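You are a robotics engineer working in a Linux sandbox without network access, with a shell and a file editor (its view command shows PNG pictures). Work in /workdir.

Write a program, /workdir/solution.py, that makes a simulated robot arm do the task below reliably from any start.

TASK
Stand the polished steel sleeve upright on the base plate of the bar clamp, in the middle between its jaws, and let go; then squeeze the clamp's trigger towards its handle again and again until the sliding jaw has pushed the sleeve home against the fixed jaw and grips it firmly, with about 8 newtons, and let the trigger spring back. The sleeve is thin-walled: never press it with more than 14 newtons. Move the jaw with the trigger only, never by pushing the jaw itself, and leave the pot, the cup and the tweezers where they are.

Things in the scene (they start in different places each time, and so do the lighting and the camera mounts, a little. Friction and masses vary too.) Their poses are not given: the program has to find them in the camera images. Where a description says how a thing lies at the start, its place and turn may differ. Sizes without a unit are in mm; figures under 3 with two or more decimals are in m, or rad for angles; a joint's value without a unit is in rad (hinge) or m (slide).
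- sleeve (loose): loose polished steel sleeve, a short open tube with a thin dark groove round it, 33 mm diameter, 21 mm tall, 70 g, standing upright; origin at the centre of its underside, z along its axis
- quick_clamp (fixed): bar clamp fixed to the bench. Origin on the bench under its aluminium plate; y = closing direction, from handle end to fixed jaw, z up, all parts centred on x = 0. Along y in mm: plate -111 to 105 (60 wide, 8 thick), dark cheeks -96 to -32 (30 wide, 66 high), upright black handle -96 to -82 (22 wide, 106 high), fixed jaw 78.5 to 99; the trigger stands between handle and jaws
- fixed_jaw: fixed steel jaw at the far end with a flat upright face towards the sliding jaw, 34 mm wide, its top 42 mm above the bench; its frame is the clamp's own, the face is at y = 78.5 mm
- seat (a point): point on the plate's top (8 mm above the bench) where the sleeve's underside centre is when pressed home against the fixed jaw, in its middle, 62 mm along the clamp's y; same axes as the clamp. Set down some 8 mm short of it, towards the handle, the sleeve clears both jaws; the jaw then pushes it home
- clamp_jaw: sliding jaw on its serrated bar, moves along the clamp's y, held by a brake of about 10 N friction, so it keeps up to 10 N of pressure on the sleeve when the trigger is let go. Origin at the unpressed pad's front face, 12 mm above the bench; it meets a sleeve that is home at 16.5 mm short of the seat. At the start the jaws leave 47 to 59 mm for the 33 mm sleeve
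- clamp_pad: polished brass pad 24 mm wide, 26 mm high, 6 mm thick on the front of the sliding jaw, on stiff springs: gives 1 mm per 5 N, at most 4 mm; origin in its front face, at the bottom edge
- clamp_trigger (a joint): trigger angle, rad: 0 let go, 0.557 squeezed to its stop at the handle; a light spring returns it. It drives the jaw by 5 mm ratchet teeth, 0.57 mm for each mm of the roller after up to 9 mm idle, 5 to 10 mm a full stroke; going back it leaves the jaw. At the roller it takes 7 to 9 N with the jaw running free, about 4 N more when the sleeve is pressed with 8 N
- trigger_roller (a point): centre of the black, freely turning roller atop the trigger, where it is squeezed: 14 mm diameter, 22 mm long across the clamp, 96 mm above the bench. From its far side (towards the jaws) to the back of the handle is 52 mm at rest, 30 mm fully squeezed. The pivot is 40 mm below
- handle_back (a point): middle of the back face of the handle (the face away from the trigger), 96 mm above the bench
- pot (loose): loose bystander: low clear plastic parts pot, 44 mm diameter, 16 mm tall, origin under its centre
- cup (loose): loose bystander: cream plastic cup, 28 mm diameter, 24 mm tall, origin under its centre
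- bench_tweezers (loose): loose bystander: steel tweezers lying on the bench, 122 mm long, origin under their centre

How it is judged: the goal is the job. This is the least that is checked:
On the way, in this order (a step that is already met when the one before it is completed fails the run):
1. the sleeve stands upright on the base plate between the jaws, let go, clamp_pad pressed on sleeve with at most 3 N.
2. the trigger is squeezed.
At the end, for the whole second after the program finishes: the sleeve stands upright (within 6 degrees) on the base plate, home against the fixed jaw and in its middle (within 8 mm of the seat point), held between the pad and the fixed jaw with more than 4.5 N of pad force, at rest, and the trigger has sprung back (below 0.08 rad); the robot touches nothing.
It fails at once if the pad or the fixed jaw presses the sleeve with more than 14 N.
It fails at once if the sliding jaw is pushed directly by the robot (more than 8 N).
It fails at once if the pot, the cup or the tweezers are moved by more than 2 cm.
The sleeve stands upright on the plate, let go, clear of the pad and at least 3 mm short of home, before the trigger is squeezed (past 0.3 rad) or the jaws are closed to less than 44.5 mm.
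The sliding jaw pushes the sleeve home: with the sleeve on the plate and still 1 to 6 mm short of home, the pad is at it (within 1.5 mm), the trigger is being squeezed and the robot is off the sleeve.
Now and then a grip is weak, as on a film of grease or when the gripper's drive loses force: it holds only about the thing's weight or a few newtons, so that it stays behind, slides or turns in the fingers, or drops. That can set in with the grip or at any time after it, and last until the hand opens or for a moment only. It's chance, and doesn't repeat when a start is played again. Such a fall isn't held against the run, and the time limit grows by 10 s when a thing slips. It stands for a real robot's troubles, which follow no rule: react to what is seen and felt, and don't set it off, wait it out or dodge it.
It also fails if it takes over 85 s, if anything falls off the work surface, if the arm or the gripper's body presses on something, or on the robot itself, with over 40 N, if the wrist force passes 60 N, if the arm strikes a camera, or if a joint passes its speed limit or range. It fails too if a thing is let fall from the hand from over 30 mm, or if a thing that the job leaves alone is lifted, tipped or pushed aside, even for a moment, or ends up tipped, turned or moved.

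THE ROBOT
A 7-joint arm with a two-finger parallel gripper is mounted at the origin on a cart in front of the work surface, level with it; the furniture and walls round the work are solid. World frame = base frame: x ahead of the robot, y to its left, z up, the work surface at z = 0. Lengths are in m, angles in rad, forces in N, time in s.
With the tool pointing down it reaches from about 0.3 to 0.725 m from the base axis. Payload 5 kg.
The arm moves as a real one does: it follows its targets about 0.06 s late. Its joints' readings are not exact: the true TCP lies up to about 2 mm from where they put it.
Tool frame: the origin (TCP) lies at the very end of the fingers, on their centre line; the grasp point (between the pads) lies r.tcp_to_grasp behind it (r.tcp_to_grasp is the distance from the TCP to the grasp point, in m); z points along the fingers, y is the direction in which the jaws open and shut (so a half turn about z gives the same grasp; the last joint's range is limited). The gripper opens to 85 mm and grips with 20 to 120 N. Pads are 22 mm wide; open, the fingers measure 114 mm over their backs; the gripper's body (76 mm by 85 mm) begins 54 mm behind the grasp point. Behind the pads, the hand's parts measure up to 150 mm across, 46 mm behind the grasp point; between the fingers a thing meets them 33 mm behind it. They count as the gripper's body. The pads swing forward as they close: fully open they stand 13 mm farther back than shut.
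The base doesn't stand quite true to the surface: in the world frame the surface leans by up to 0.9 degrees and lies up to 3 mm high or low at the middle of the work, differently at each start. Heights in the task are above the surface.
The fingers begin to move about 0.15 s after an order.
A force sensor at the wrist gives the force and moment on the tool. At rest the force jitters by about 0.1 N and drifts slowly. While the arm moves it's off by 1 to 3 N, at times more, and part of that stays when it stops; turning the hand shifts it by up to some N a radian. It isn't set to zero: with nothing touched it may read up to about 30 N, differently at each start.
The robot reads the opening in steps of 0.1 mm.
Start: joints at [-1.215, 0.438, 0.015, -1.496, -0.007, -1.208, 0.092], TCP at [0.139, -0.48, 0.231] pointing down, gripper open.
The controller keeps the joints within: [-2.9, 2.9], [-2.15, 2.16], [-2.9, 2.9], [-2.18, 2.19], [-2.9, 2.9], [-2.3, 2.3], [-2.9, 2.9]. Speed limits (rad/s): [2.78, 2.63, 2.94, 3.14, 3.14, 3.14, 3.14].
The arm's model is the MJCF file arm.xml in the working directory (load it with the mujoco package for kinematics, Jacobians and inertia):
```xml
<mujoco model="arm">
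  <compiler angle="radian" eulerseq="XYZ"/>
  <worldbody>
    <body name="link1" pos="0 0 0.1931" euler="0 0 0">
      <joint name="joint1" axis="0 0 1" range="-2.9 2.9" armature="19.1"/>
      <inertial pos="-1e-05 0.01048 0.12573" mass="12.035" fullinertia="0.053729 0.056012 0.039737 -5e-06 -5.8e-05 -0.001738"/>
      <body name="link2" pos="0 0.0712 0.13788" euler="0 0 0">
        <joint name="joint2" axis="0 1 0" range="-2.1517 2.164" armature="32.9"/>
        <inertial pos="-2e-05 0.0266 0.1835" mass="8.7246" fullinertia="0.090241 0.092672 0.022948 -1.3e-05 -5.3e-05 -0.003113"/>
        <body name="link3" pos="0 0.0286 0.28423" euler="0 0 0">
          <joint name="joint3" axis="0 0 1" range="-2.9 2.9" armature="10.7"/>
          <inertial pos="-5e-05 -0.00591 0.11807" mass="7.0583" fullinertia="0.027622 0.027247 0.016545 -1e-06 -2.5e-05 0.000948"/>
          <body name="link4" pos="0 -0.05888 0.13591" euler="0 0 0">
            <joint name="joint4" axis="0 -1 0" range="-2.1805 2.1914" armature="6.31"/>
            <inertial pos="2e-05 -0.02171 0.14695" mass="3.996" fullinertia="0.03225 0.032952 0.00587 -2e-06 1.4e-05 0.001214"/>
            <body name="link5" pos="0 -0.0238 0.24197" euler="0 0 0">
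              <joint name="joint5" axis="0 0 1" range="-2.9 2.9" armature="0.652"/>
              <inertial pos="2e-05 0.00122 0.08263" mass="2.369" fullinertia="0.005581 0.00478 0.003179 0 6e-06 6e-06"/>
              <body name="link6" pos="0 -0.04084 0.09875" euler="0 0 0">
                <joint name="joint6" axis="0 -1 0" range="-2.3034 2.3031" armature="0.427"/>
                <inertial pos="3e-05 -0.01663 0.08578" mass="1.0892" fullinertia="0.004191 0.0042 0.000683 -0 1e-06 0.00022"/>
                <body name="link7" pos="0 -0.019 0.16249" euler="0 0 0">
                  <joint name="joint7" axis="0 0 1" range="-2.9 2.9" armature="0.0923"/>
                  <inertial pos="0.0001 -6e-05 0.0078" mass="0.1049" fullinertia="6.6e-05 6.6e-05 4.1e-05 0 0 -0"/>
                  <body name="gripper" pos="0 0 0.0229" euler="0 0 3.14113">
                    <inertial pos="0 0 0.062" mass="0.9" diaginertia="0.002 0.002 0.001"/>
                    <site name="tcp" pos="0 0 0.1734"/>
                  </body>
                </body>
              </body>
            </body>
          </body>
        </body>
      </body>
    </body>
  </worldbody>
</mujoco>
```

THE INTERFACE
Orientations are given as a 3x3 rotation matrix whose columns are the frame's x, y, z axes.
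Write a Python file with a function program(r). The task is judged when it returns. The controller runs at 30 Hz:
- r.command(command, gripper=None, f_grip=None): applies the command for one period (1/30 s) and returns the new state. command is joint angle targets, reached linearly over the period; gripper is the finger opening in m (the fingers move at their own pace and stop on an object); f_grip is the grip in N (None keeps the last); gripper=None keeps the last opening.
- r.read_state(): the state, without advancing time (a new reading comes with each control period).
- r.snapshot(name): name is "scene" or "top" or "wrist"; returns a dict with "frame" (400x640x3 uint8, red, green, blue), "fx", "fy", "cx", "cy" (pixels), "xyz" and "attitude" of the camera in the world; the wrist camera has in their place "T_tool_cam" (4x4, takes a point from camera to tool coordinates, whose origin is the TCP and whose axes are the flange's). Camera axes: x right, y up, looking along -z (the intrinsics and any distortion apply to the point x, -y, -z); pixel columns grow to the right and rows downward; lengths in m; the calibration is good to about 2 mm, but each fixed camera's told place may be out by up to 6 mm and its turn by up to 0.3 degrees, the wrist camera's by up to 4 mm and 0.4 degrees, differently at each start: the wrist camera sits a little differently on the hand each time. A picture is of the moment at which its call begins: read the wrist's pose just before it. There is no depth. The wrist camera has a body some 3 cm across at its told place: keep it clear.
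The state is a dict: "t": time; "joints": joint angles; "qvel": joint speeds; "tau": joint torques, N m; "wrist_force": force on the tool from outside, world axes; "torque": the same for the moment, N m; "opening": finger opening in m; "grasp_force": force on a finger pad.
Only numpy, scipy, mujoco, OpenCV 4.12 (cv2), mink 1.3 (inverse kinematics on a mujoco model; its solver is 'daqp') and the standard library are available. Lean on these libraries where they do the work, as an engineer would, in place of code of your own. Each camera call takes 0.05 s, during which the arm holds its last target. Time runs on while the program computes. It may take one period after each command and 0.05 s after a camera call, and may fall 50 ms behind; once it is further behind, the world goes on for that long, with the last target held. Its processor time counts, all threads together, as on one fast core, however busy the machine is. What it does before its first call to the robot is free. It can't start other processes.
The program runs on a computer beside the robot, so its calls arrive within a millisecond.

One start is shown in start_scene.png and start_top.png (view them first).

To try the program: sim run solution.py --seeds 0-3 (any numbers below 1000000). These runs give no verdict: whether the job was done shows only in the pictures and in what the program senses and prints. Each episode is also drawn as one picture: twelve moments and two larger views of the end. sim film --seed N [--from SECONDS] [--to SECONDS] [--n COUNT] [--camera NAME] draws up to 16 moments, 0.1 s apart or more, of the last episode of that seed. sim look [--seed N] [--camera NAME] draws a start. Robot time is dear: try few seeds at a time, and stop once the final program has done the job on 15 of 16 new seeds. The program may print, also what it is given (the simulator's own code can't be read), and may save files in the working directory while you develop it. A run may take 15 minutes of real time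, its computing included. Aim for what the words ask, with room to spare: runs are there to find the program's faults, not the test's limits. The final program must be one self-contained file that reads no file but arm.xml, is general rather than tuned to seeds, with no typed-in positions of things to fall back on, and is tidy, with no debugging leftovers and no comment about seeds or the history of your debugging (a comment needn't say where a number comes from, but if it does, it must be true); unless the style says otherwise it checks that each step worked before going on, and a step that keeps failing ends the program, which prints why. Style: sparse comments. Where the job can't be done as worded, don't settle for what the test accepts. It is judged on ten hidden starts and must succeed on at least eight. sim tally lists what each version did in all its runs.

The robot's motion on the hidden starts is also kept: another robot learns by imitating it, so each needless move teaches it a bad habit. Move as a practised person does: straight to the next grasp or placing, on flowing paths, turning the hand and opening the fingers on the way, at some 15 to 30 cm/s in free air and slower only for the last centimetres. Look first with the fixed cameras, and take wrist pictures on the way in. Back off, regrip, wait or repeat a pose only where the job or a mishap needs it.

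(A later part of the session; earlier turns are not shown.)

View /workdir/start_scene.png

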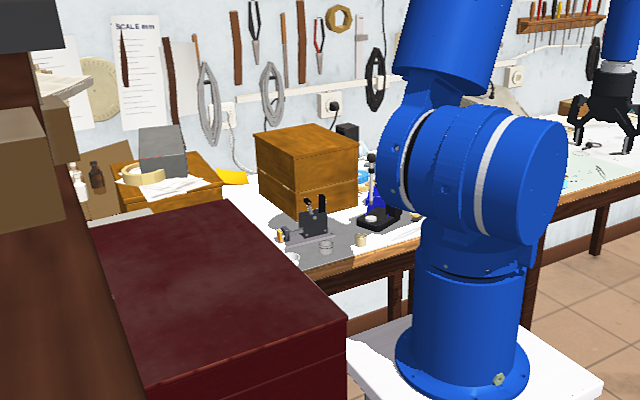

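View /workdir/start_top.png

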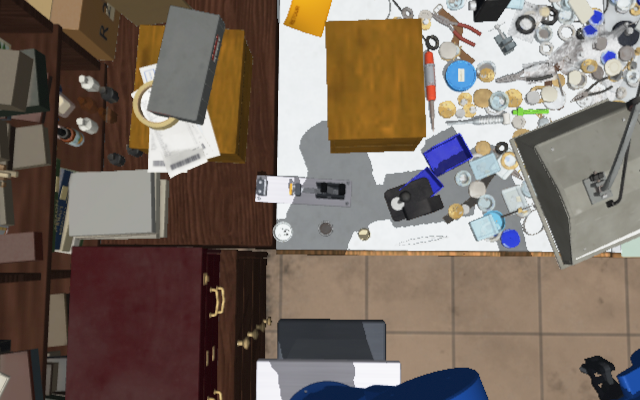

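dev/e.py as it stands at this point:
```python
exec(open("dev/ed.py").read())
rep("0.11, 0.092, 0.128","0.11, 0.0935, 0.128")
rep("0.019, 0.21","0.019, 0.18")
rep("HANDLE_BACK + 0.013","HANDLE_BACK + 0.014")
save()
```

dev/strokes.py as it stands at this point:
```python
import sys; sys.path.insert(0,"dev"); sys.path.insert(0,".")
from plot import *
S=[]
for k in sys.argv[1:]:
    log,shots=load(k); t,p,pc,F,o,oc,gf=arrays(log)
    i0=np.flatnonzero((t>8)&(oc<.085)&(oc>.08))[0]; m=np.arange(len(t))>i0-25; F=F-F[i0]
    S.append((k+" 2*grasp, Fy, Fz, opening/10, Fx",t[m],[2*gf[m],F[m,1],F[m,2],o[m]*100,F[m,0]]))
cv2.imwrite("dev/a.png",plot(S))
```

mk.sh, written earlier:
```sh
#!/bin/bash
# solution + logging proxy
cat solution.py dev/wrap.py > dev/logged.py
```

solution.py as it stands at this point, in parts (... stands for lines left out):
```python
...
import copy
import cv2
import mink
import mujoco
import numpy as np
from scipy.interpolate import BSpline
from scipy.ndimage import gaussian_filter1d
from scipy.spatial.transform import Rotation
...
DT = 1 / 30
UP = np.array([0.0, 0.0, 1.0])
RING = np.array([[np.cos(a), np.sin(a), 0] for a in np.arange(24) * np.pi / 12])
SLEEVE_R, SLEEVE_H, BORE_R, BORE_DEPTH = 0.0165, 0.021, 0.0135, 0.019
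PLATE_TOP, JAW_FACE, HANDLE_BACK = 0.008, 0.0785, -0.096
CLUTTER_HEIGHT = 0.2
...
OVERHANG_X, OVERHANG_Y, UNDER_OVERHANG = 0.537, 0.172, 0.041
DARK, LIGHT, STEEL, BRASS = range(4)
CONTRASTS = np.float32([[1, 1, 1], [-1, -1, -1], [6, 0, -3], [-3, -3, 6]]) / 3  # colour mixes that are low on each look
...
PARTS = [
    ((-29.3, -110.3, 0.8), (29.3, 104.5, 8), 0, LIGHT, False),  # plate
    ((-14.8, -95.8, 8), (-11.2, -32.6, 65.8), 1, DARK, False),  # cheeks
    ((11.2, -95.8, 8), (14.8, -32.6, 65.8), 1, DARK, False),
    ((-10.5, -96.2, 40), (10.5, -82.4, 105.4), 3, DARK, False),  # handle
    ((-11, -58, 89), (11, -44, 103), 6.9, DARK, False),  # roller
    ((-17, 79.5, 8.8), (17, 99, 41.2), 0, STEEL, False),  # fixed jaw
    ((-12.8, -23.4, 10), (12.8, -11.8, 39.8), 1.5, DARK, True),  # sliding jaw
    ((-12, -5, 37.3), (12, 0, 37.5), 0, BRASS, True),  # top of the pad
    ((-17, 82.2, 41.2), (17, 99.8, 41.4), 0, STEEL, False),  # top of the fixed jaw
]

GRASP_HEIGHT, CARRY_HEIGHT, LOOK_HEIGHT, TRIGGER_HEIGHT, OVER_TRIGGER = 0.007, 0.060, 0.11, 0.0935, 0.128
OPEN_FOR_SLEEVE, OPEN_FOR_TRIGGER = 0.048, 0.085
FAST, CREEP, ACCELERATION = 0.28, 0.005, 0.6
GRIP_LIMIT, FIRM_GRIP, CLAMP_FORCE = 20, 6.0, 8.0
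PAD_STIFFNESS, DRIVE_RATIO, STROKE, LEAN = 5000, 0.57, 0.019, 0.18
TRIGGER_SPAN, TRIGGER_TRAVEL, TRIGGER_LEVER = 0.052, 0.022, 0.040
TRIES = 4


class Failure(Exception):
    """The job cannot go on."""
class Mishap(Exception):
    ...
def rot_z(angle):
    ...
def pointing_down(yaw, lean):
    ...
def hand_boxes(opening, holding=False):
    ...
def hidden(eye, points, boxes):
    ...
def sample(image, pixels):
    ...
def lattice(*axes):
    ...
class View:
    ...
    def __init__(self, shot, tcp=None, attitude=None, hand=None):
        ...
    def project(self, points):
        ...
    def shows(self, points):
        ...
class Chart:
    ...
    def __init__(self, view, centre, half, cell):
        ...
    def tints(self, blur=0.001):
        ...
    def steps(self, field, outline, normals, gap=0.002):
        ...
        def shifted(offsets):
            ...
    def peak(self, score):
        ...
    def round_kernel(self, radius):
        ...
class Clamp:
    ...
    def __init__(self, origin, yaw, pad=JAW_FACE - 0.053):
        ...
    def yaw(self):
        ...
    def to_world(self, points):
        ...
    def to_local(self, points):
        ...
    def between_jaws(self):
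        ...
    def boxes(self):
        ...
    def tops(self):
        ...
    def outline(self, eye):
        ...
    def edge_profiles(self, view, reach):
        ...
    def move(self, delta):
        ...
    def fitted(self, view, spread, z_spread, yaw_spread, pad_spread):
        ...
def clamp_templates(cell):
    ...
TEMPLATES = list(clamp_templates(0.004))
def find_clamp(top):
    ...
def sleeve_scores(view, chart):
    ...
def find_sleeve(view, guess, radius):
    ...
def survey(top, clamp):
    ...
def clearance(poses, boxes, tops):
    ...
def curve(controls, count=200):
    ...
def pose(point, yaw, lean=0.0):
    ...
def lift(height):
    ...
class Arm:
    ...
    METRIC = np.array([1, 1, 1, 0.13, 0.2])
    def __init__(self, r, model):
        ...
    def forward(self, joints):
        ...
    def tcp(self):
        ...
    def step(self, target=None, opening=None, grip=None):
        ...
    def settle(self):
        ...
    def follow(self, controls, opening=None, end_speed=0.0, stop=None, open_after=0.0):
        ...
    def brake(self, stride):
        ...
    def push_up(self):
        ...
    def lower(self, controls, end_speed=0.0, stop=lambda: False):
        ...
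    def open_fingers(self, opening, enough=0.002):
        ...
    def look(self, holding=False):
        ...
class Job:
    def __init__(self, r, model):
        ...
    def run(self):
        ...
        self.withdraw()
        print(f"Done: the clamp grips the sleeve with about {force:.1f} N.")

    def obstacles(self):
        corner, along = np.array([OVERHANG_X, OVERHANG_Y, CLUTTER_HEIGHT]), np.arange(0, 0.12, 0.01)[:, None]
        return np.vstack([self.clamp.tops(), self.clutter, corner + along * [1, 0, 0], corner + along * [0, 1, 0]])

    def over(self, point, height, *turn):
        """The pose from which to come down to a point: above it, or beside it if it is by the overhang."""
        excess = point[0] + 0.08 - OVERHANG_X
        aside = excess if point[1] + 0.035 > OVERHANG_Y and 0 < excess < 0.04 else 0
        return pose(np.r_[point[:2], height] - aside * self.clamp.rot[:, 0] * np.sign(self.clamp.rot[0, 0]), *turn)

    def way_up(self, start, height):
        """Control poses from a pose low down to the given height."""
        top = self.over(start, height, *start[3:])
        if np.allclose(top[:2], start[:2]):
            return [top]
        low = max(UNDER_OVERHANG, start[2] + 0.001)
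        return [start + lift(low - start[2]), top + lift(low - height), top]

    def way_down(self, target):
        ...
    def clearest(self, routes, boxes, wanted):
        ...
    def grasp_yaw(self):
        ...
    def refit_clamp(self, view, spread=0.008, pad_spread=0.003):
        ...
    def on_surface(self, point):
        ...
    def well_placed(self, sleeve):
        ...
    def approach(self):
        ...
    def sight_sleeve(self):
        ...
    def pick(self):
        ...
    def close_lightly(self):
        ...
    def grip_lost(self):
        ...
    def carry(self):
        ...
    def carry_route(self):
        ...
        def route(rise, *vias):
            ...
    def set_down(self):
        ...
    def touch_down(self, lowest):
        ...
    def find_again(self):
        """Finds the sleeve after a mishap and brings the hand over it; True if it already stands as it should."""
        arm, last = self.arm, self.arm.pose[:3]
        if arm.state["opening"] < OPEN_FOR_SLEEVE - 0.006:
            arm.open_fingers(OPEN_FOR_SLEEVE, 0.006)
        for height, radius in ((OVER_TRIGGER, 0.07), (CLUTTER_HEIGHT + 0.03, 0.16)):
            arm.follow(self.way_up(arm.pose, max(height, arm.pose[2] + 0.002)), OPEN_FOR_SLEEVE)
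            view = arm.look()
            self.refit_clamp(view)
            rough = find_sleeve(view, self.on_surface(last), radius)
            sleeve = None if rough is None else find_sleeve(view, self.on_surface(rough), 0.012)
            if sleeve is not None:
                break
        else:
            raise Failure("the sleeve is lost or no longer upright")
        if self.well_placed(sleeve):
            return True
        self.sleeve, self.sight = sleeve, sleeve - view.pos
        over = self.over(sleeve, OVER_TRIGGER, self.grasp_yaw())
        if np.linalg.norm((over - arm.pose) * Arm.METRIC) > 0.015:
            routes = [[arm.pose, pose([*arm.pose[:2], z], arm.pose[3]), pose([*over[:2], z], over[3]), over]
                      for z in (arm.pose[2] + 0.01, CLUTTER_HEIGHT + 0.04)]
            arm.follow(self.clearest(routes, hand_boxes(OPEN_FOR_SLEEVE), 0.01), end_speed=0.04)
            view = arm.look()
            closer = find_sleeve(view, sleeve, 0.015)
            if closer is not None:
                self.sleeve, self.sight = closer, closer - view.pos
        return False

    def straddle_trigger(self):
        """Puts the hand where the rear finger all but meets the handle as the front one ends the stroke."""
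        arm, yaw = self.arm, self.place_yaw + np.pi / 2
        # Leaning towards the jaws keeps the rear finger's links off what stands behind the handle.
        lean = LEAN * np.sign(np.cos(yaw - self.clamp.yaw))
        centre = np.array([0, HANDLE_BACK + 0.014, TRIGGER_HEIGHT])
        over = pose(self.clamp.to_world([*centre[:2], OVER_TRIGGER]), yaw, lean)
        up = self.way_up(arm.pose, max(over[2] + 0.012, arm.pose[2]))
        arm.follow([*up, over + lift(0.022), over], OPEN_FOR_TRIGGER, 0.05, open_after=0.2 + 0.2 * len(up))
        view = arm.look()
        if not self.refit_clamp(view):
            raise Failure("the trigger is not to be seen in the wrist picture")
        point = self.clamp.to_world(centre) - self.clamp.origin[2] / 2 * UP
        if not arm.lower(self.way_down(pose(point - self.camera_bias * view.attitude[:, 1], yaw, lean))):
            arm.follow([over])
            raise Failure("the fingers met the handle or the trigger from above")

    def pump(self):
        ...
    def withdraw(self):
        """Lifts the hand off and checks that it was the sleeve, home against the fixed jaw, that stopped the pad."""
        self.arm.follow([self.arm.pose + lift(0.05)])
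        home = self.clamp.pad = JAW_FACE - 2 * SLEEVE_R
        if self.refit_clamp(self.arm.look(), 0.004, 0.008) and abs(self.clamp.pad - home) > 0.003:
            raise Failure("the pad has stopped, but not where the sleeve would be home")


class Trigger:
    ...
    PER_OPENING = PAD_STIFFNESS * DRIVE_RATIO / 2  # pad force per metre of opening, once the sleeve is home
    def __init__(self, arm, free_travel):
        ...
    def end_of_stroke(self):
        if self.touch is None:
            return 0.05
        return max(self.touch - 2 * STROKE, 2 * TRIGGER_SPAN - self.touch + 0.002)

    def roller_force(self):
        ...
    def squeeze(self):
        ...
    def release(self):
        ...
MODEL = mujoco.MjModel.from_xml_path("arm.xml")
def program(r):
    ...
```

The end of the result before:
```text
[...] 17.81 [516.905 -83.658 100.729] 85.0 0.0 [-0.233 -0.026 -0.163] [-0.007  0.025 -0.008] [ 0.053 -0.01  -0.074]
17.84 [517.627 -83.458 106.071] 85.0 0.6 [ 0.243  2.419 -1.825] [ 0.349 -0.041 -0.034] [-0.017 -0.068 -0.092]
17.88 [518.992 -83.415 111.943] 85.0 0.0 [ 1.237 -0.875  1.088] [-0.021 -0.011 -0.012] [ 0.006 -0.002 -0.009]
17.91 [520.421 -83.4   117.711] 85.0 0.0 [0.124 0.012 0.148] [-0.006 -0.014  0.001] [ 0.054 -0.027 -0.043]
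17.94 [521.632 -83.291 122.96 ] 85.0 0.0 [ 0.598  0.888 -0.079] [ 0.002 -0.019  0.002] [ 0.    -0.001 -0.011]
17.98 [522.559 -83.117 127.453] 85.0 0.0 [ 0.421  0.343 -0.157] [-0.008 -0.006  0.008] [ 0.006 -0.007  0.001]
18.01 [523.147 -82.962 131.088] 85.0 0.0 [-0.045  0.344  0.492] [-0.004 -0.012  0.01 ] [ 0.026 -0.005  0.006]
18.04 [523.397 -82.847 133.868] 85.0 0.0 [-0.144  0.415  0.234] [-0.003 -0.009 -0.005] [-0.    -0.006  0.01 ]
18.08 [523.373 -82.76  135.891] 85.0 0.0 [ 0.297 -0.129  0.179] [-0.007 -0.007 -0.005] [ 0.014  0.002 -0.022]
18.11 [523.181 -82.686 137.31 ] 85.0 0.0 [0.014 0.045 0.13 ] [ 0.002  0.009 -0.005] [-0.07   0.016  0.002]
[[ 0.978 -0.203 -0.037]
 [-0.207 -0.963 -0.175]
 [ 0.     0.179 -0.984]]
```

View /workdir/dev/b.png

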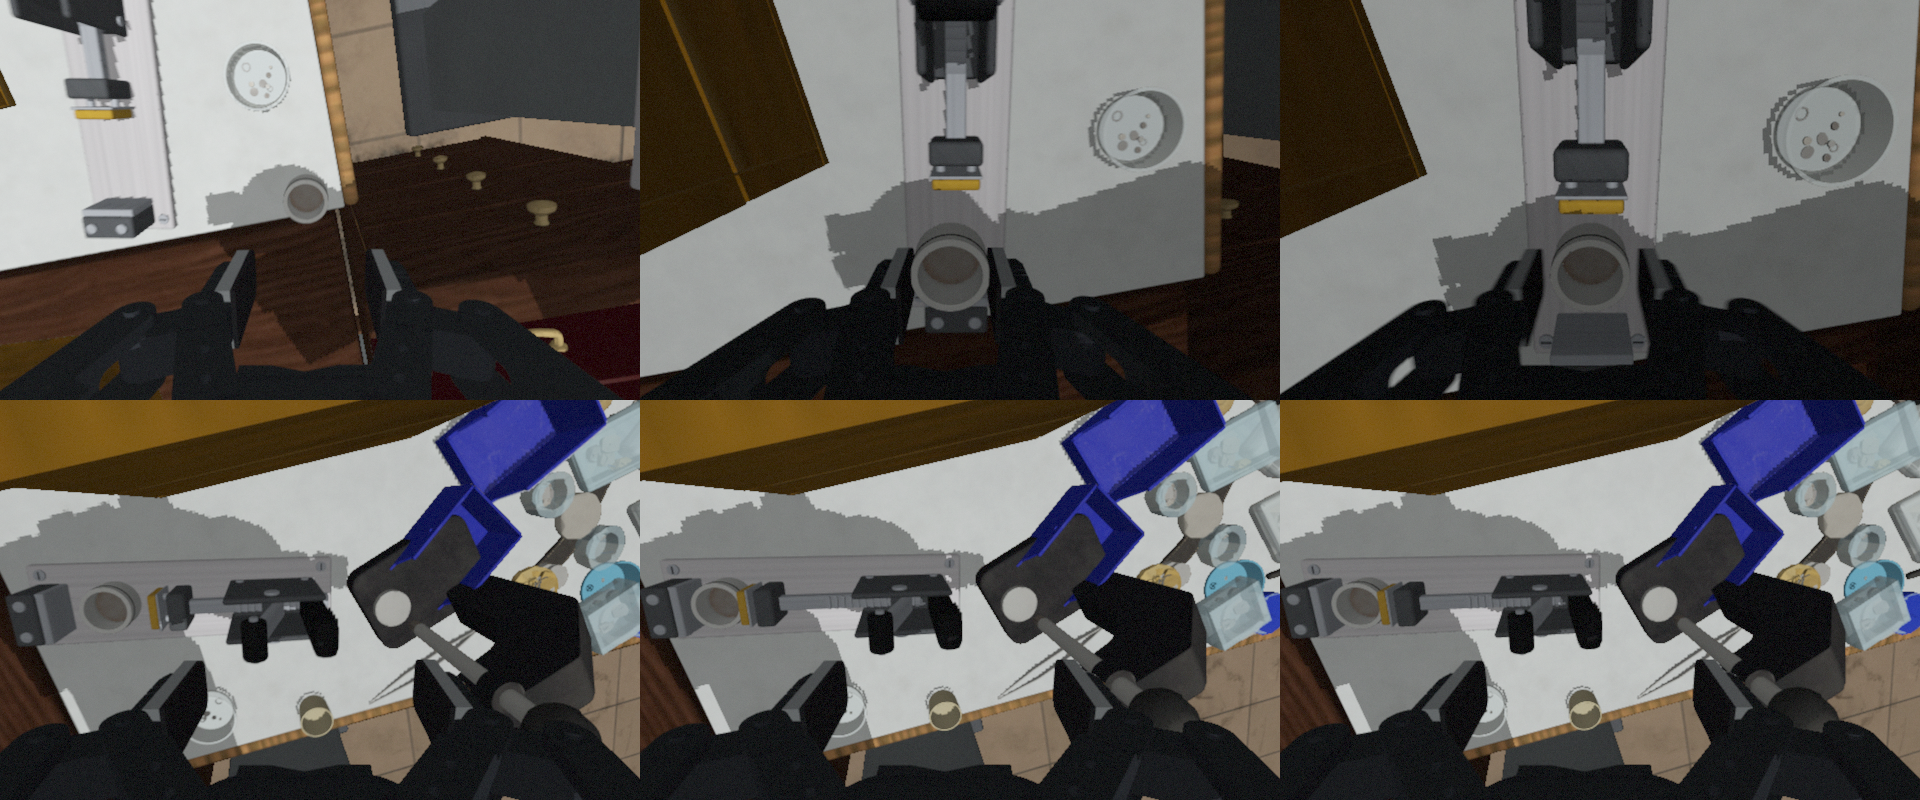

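```bash
cd /workdir && cat > dev/e.py <<'E'
exec(open("dev/ed.py").read())
between("        # Leaning towards the jaws","        view = arm.look()\n        if not self.refit_clamp(view):\n            raise Failure(\"the trigger",
'''        # Leaning towards the jaws, and coming from their side, keeps the links off what stands behind the handle.
        lean = LEAN * np.sign(np.cos(yaw - self.clamp.yaw))
        centre = np.array([0, HANDLE_BACK + 0.014, TRIGGER_HEIGHT])
        over = pose(self.clamp.to_world(centre), yaw, lean) + self.slant(OVER_TRIGGER - TRIGGER_HEIGHT)
        up = self.way_up(arm.pose, max(over[2] + 0.012, arm.pose[2]))
        arm.follow([*up, over + self.slant(0.022), over], OPEN_FOR_TRIGGER, 0.05, open_after=0.2 + 0.2 * len(up))
''')
rep("arm.lower(self.way_down(pose(point - self.camera_bias * view.attitude[:, 1], yaw, lean)))","arm.lower([pose(point - self.camera_bias * view.attitude[:, 1], yaw, lean)])")
rep("    def straddle_trigger(self):",'''    def slant(self, height):
        """A rise that also goes towards the jaws."""
        return pose(height * (UP + 0.45 * self.clamp.rot[:, 1]), 0)

    def straddle_trigger(self):''')
rep("self.arm.pose + lift(0.05)","self.arm.pose + self.slant(0.045)")
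rep("def over(self, point, height, *turn):","def over(self, point, height, yaw):")
rep("np.sign(self.clamp.rot[0, 0]), *turn)","np.sign(self.clamp.rot[0, 0]), yaw)")
rep("top = self.over(start, height, *start[3:])","top = self.over(start, height, start[3])")
save()
E
python dev/e.py && sh dev/mk.sh && sim run dev/logged.py --seeds 29,189,7 && python dev/strokes.py $(ls -t data | head -3 | sed 's/run_//;s/.pkl//')
```

View /workdir/dev/a.png

```text
seed 29: ran (19.26 s, 0.11 s of it while the program computed)
  peaks (forces smoothed over 0.04 s; joint_speed as a share of its limit): {'wrist_N': 12.76, 'joint_speed': 0.59}
  printed:
       refit_clamp (True, array([544.6,   2. ,  -0.3]), 19.4)
       refit_clamp (True, array([542.7,   1.8,   0.9]), 19.4)
       well_placed (np.True_, array([0.2, 1.2, 0. ]))
       refit_clamp (True, array([538.7,   1.8,   0.9]), 18.8)
       squeeze [73.1  7.9 26.7  0. ]
       squeeze [73.1 17.9 26.7  0. ]
       squeeze [73.1 27.9 26.7  7. ]
       squeeze [73.1 28.8 26.7  7.7]
       refit_clamp (True, array([538.8,   2.2,   1.3]), 45.2)
       end [ 0.3 63.4  8. ]
    Done: the clamp grips the sleeve with about 7.7 N.
    log 85680643 max grip 8.0
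seed 189: ran (16.62 s, 0.14 s of it while the program computed)
  peaks (forces smoothed over 0.04 s; joint_speed as a share of its limit): {'wrist_N': 12.65, 'joint_speed': 0.59}
  printed:
       refit_clamp (True, array([539. ,   0.1,  -0.2]), 21.1)
       refit_clamp (True, array([539.5,  -2. ,   2.3]), 22.2)
       well_placed (np.True_, array([-0.1,  1.8, -0. ]))
       refit_clamp (True, array([543. ,  -1.7,   1.7]), 21.4)
       squeeze [74.2 10.3 24.1  0. ]
       squeeze [74.2 20.3 24.1  0. ]
       squeeze [74.2 26.  24.1  7.7]
       refit_clamp (True, array([543.1,  -1.2,   2. ]), 44.9)
       end [ 0.4 62.7  8. ]
    Done: the clamp grips the sleeve with about 7.7 N.
    log 79476925 max grip 10.4
seed 7: ran (16.9 s, 0.12 s of it while the program computed)
  peaks (forces smoothed over 0.04 s; joint_speed as a share of its limit): {'wrist_N': 13.02, 'joint_speed': 0.63}
  printed:
       refit_clamp (True, array([472. , 153.5,  -0.6]), 28.1)
       refit_clamp (True, array([474.4, 151.3,   3.1]), 28.3)
       well_placed (np.True_, array([-0.4,  1.8, -0. ]))
       refit_clamp (True, array([471.2, 153.7,   2. ]), 28.2)
       squeeze [73.1  8.8 17.3  0. ]
       squeeze [73.1 18.8 17.3  7.7]
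       refit_clamp (True, array([471.1, 153.7,   1.9]), 45.2)
       end [-0.1 62.6  8. ]
    Done: the clamp grips the sleeve with about 7.7 N.
    log 85053388 max grip 12.2
seed 7 drawn, picture: /workdir/pics/film_53_7.png
seed 29 drawn, picture: /workdir/pics/film_53_29.png
seed 189 drawn, picture: /workdir/pics/film_53_189.png
3 run
```

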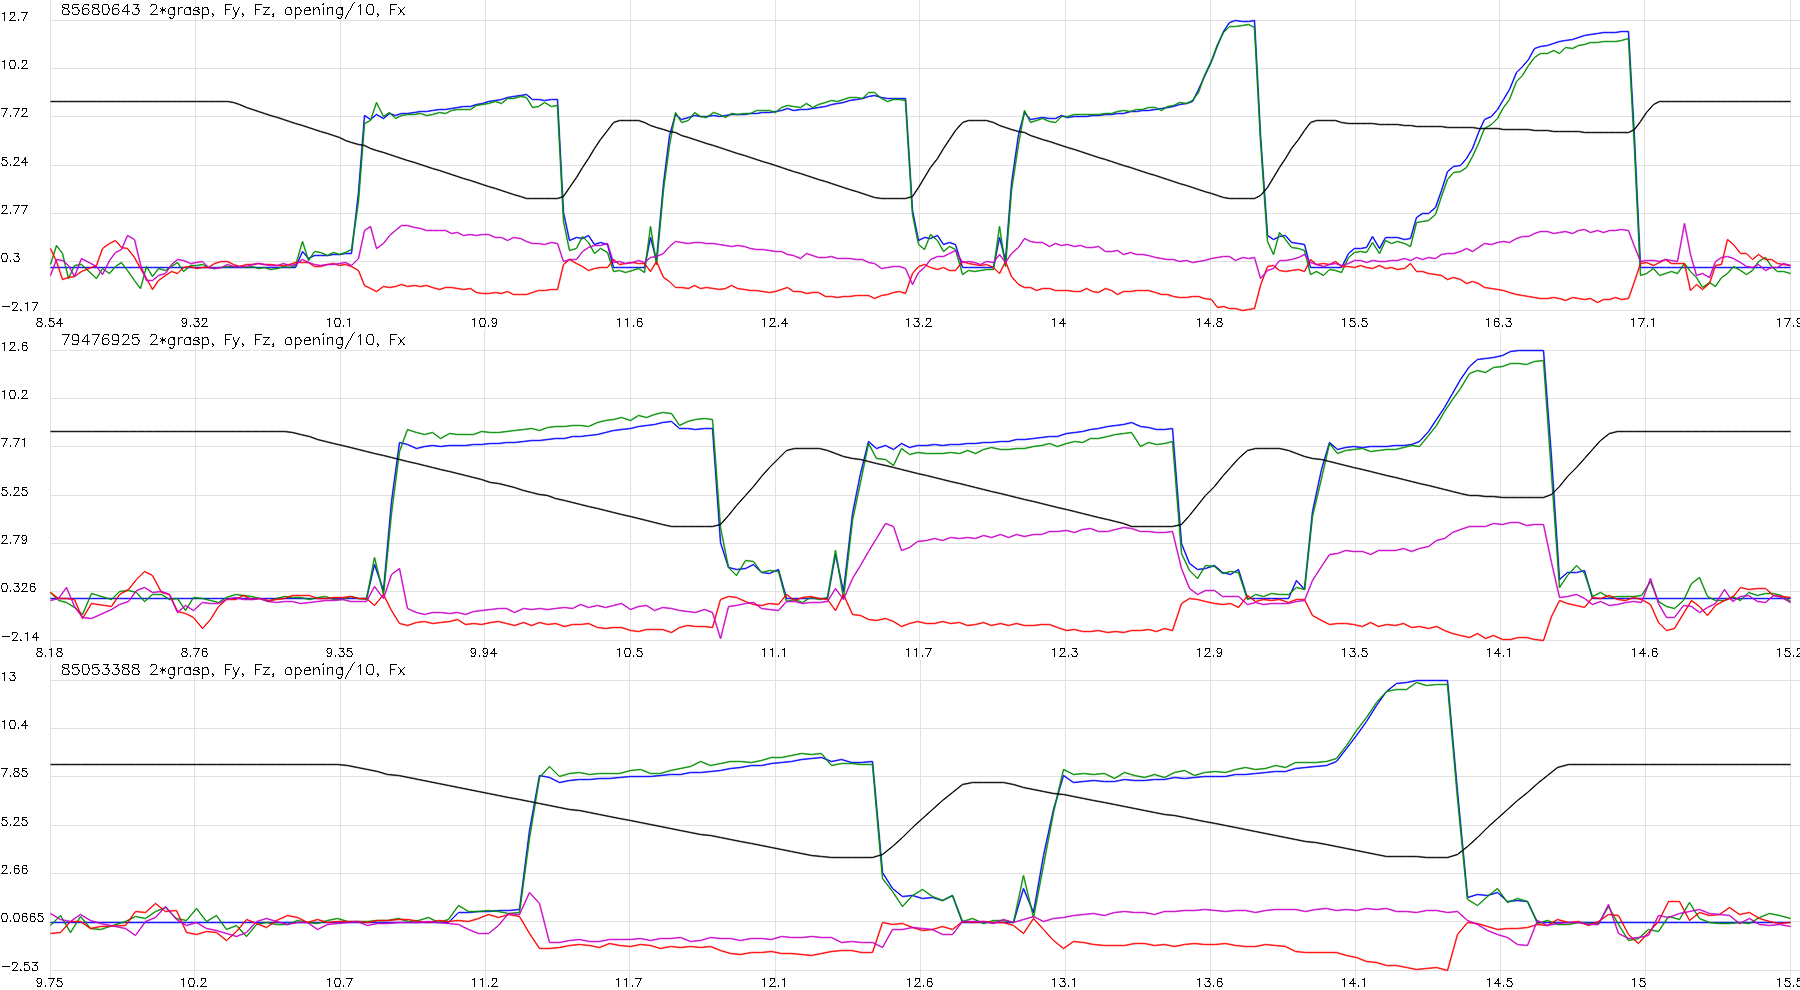

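```bash
cd /workdir && sed -i 's/0.57, 0.019, 0.18/0.57, 0.020, 0.18/' solution.py && sed -n '/def slant/,/def pump/p' solution.py && sim run solution.py --seeds 700-705
```

```text
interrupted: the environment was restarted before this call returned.
```

Call bash:
```json
{"restart": true}
```

```bash
cd /workdir && grep -n "STROKE, LEAN" solution.py; python -c "import ast;ast.parse(open('solution.py').read());print('ok')"; diff <(head -n $(wc -l < solution.py) dev/logged.py) solution.py; pgrep -af "sim run"; timeout 30 sim tally | tail -12; ls -t pics | head -5; nproc
```

```text
43:PAD_STIFFNESS, DRIVE_RATIO, STROKE, LEAN = 5000, 0.57, 0.020, 0.18
ok
43c43
< PAD_STIFFNESS, DRIVE_RATIO, STROKE, LEAN = 5000, 0.57, 0.019, 0.18
---
> PAD_STIFFNESS, DRIVE_RATIO, STROKE, LEAN = 5000, 0.57, 0.020, 0.18
version 9, dev/logged.py: 8 runs, on seeds 300-307; peak wrist force 13 N, highest fall 0 mm, largest shift of a thing to be left alone 0 mm
version 10, dev/drop.py: 1 runs, on seeds 1; peak wrist force 12 N, highest fall 0 mm, largest shift of a thing to be left alone 0 mm
version 11, dev/drop.py: 1 runs, on seeds 2; peak wrist force 12 N, highest fall 46 mm, largest shift of a thing to be left alone 0 mm
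version 12, dev/drop.py: 1 runs, on seeds 3; peak wrist force 12 N, highest fall 37 mm, largest shift of a thing to be left alone 0 mm
version 13, dev/drop.py: 1 runs, on seeds 4; peak wrist force 12 N, highest fall 29 mm, largest shift of a thing to be left alone 0 mm
version 14, solution.py: 10 runs, on seeds 600-609; peak wrist force 18 N, highest fall 0 mm, largest shift of a thing to be left alone 0 mm
version 15, dev/logged.py: 2 runs, on seeds 606-607; peak wrist force 18 N, highest fall 0 mm, largest shift of a thing to be left alone 0 mm
version 16, dev/probe2.py: 1 runs, on seeds 7; peak wrist force 19 N, highest fall 0 mm, largest shift of a thing to be left alone 0 mm
version 17, dev/logged.py: 4 runs, on seeds 145,189,196,606; peak wrist force 15 N, highest fall 0 mm, largest shift of a thing to be left alone 0 mm
version 18, dev/logged.py: 3 runs, on seeds 29,71,196; peak wrist force 17 N, highest fall 0 mm, largest shift of a thing to be left alone 0 mm
version 19, dev/logged.py: 3 runs, on seeds 7,29,189; peak wrist force 13 N, highest fall 0 mm, largest shift of a thing to be left alone 0 mm
version 20, solution.py as it stands: 4 runs, on seeds 700-703; peak wrist force 13 N, highest fall 0 mm, largest shift of a thing to be left alone 0 mm
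film_53_189.png
film_53_29.png
film_53_7.png
film_50_196.png
film_50_71.png
4
```

```bash
cd /workdir && timeout 400 sim run solution.py --seeds 710-717
```

```text
seed 710: ran (17.59 s, 0.12 s of it while the program computed)
  peaks (forces smoothed over 0.04 s; joint_speed as a share of its limit): {'wrist_N': 13.26, 'joint_speed': 0.61}
  printed:
    Done: the clamp grips the sleeve with about 7.7 N.
seed 711: ran (15.69 s, 0.09 s of it while the program computed)
  peaks (forces smoothed over 0.04 s; joint_speed as a share of its limit): {'wrist_N': 13.87, 'joint_speed': 0.58}
  printed:
    Done: the clamp grips the sleeve with about 7.9 N.
seed 712: ran (16.87 s, 0.11 s of it while the program computed)
  peaks (forces smoothed over 0.04 s; joint_speed as a share of its limit): {'wrist_N': 12.66, 'joint_speed': 0.58}
  printed:
    Done: the clamp grips the sleeve with about 7.7 N.
seed 713: ran (16.54 s, 0.21 s of it while the program computed)
  peaks (forces smoothed over 0.04 s; joint_speed as a share of its limit): {'wrist_N': 13.18, 'joint_speed': 0.59}
  printed:
    Done: the clamp grips the sleeve with about 7.8 N.
seed 714: ran (15.87 s, 0.17 s of it while the program computed)
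  peaks (forces smoothed over 0.04 s; joint_speed as a share of its limit): {'wrist_N': 13.22, 'joint_speed': 0.58}
  printed:
    Done: the clamp grips the sleeve with about 7.7 N.
seed 715: ran (17.52 s, 0.06 s of it while the program computed)
  peaks (forces smoothed over 0.04 s; joint_speed as a share of its limit): {'wrist_N': 13.31, 'joint_speed': 0.58}
  printed:
    Done: the clamp grips the sleeve with about 7.8 N.
seed 716: ran (16.07 s, 0.13 s of it while the program computed)
  peaks (forces smoothed over 0.04 s; joint_speed as a share of its limit): {'wrist_N': 13.16, 'joint_speed': 0.58}
  printed:
    Done: the clamp grips the sleeve with about 7.8 N.
seed 717: ran (17.34 s, 0.17 s of it while the program computed)
  peaks (forces smoothed over 0.04 s; joint_speed as a share of its limit): {'wrist_N': 13.52, 'joint_speed': 0.63}
  printed:
    Done: the clamp grips the sleeve with about 7.7 N.
seed 710 drawn, picture: /workdir/pics/film_65_710.png
seed 711 drawn, picture: /workdir/pics/film_65_711.png
seed 712 drawn, picture: /workdir/pics/film_65_712.png
seed 713 drawn, picture: /workdir/pics/film_65_713.png
seed 714 drawn, picture: /workdir/pics/film_65_714.png
seed 715 drawn, picture: /workdir/pics/film_65_715.png
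seed 716 drawn, picture: /workdir/pics/film_65_716.png
seed 717 drawn, picture: /workdir/pics/film_65_717.png
8 run
```

```bash
cd /workdir && timeout 330 sim run solution.py --seeds 718-725; timeout 20 sim tally | tail -1; python - <<'E'
import cv2,glob,numpy as np
ims=[]
for s in range(710,726):
    f=glob.glob(f"pics/film_*_{s}.png")
    if f:
        im=cv2.imread(f[0])[800:1000,0:400].copy(); cv2.putText(im,str(s),(330,20),0,.7,(0,0,255),2); ims.append(im)
while len(ims)%4: ims.append(ims[0]*0)
cv2.imwrite("dev/t.png",np.vstack([np.hstack(ims[i:i+4]) for i in range(0,len(ims),4)]))
E
```

View /workdir/dev/t.png

```text
seed 718: ran (23.99 s, 0.16 s of it while the program computed)
  peaks (forces smoothed over 0.04 s; joint_speed as a share of its limit): {'wrist_N': 9.28, 'joint_speed': 0.59}
  printed:
    Stopped: the pad has stopped, but not where the sleeve would be home.
seed 719: ran (16.72 s, 0.18 s of it while the program computed)
  peaks (forces smoothed over 0.04 s; joint_speed as a share of its limit): {'wrist_N': 13.21, 'joint_speed': 0.58}
  printed:
    Done: the clamp grips the sleeve with about 7.8 N.
seed 720: ran (15.97 s, 0.14 s of it while the program computed)
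  peaks (forces smoothed over 0.04 s; joint_speed as a share of its limit): {'wrist_N': 13.48, 'joint_speed': 0.59}
  printed:
    Done: the clamp grips the sleeve with about 7.7 N.
seed 721: ran (15.95 s, 0.15 s of it while the program computed)
  peaks (forces smoothed over 0.04 s; joint_speed as a share of its limit): {'wrist_N': 13.19, 'joint_speed': 0.59}
  printed:
    Done: the clamp grips the sleeve with about 7.8 N.
seed 722: ran (17.55 s, 0.12 s of it while the program computed)
  peaks (forces smoothed over 0.04 s; joint_speed as a share of its limit): {'wrist_N': 13.2, 'joint_speed': 0.59}
  printed:
    Done: the clamp grips the sleeve with about 7.8 N.
seed 723: ran (16.08 s, 0.25 s of it while the program computed)
  peaks (forces smoothed over 0.04 s; joint_speed as a share of its limit): {'wrist_N': 12.98, 'joint_speed': 0.59}
  printed:
    Done: the clamp grips the sleeve with about 8.8 N.
seed 724: ran (17.24 s, 0.14 s of it while the program computed)
  peaks (forces smoothed over 0.04 s; joint_speed as a share of its limit): {'wrist_N': 12.68, 'joint_speed': 0.59}
  printed:
    Done: the clamp grips the sleeve with about 7.7 N.
seed 725: ran (17.17 s, 0.14 s of it while the program computed)
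  peaks (forces smoothed over 0.04 s; joint_speed as a share of its limit): {'wrist_N': 12.62, 'joint_speed': 0.58}
  printed:
    Done: the clamp grips the sleeve with about 7.7 N.
seed 718 drawn, picture: /workdir/pics/film_73_718.png
seed 719 drawn, picture: /workdir/pics/film_73_719.png
seed 720 drawn, picture: /workdir/pics/film_73_720.png
seed 721 drawn, picture: /workdir/pics/film_73_721.png
seed 722 drawn, picture: /workdir/pics/film_73_722.png
seed 723 drawn, picture: /workdir/pics/film_73_723.png
seed 724 drawn, picture: /workdir/pics/film_73_724.png
seed 725 drawn, picture: /workdir/pics/film_73_725.png
8 run
version 20, solution.py as it stands: 20 runs, on seeds 700-703,710-725; peak wrist force 14 N, highest fall 0 mm, largest shift of a thing to be left alone 0 mm
```

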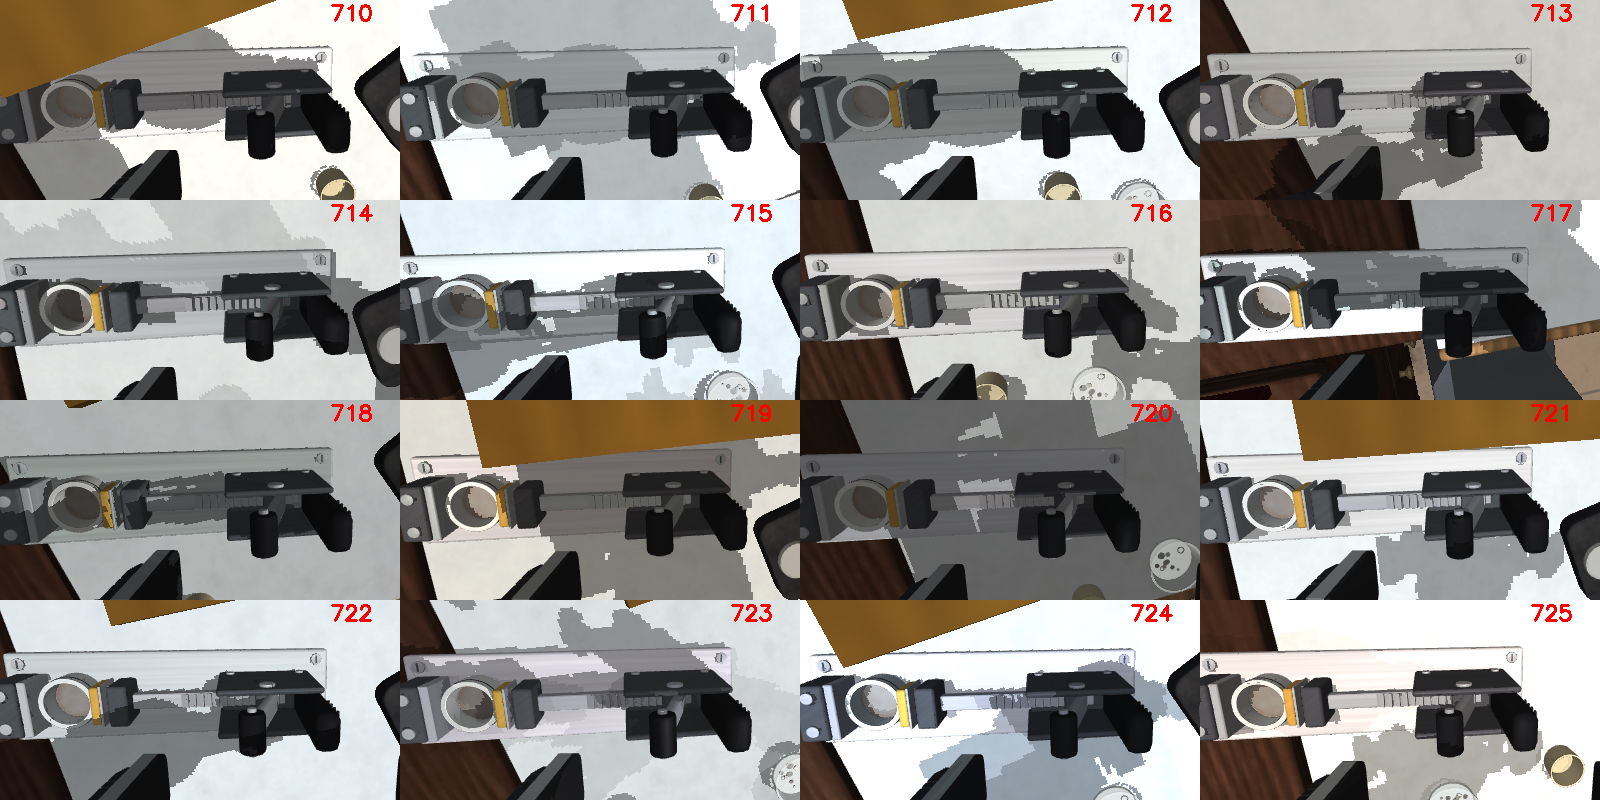

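```bash
cd /workdir && cp solution.py dev/v20.py && sh dev/mk.sh && timeout 100 sim run dev/logged.py --seeds 718; timeout 20 python dev/strokes.py $(ls -t data | head -1 | sed 's/run_//;s/.pkl//')
```

View /workdir/dev/a.png

```text
seed 718: ran (20.01 s, 0.11 s of it while the program computed)
  peaks (forces smoothed over 0.04 s; joint_speed as a share of its limit): {'wrist_N': 9.28, 'joint_speed': 0.59}
  printed:
       refit_clamp (True, array([551.1,  19.2,  -2.5]), 20.5)
       refit_clamp (True, array([549.1,  16.9,  -0.4]), 22.2)
       well_placed (np.True_, array([ 0.9,  0.7, -0. ]))
       refit_clamp (True, array([555. ,  18.1,  -1.5]), 21.8)
       squeeze [73.1 10.3 23.7  6. ]
       squeeze [73.1 20.1 23.7  8. ]
       refit_clamp (True, array([555. ,  18.3,  -1.7]), 42.0)
    Stopped: the pad has stopped, but not where the sleeve would be home.
    log 91078850 max grip 9.4
```

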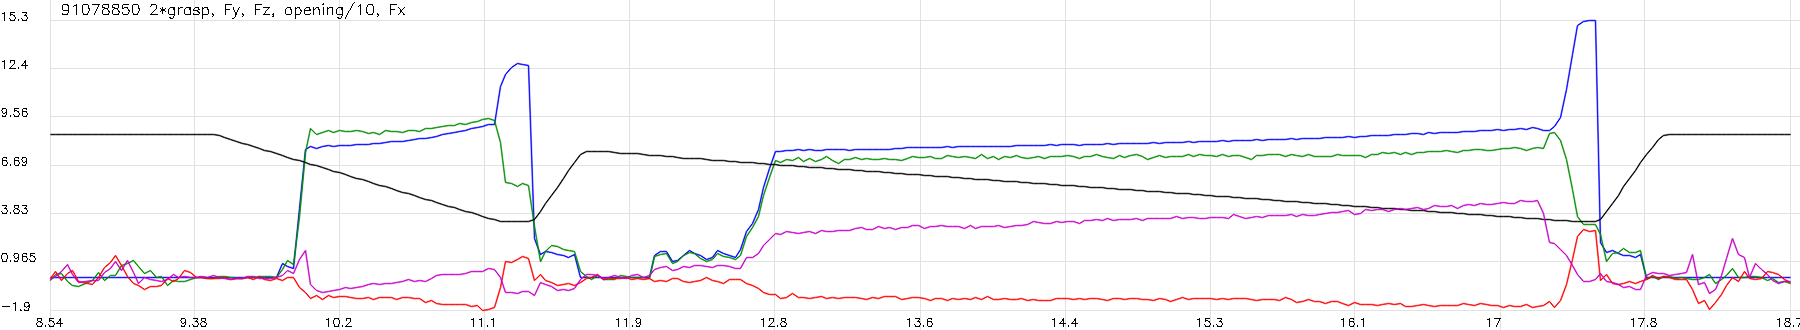

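```bash
cd /workdir && sed -i 's/2 \* TRIGGER_SPAN - self.touch + 0.002)/2 * TRIGGER_SPAN - self.touch + 0.0045)/' solution.py && diff dev/v20.py solution.py; timeout 170 sim run solution.py --seeds 718,723,726,727; grep -n "print(" solution.py
```

```text
778c778
<         return max(self.touch - 2 * STROKE, 2 * TRIGGER_SPAN - self.touch + 0.002)
---
>         return max(self.touch - 2 * STROKE, 2 * TRIGGER_SPAN - self.touch + 0.0045)
seed 718: ran (17.05 s, 0.12 s of it while the program computed)
  peaks (forces smoothed over 0.04 s; joint_speed as a share of its limit): {'wrist_N': 12.73, 'joint_speed': 0.59}
  printed:
    Done: the clamp grips the sleeve with about 7.8 N.
seed 723: ran (17.12 s, 0.12 s of it while the program computed)
  peaks (forces smoothed over 0.04 s; joint_speed as a share of its limit): {'wrist_N': 12.22, 'joint_speed': 0.59}
  printed:
    Done: the clamp grips the sleeve with about 7.7 N.
seed 726: ran (17.96 s, 0.12 s of it while the program computed)
  peaks (forces smoothed over 0.04 s; joint_speed as a share of its limit): {'wrist_N': 13.29, 'joint_speed': 0.59}
  printed:
    Done: the clamp grips the sleeve with about 7.8 N.
seed 727: ran (17.28 s, 0.15 s of it while the program computed)
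  peaks (forces smoothed over 0.04 s; joint_speed as a share of its limit): {'wrist_N': 13.14, 'joint_speed': 0.59}
  printed:
    Done: the clamp grips the sleeve with about 7.7 N.
seed 718 drawn, picture: /workdir/pics/film_78_718.png
seed 723 drawn, picture: /workdir/pics/film_78_723.png
seed 726 drawn, picture: /workdir/pics/film_78_726.png
seed 727 drawn, picture: /workdir/pics/film_78_727.png
4 run
511:                print(f"Mishap: {mishap}.")
517:        print(f"Done: the clamp grips the sleeve with about {force:.1f} N.")
827:        print(f"Stopped: {failure}.")
```

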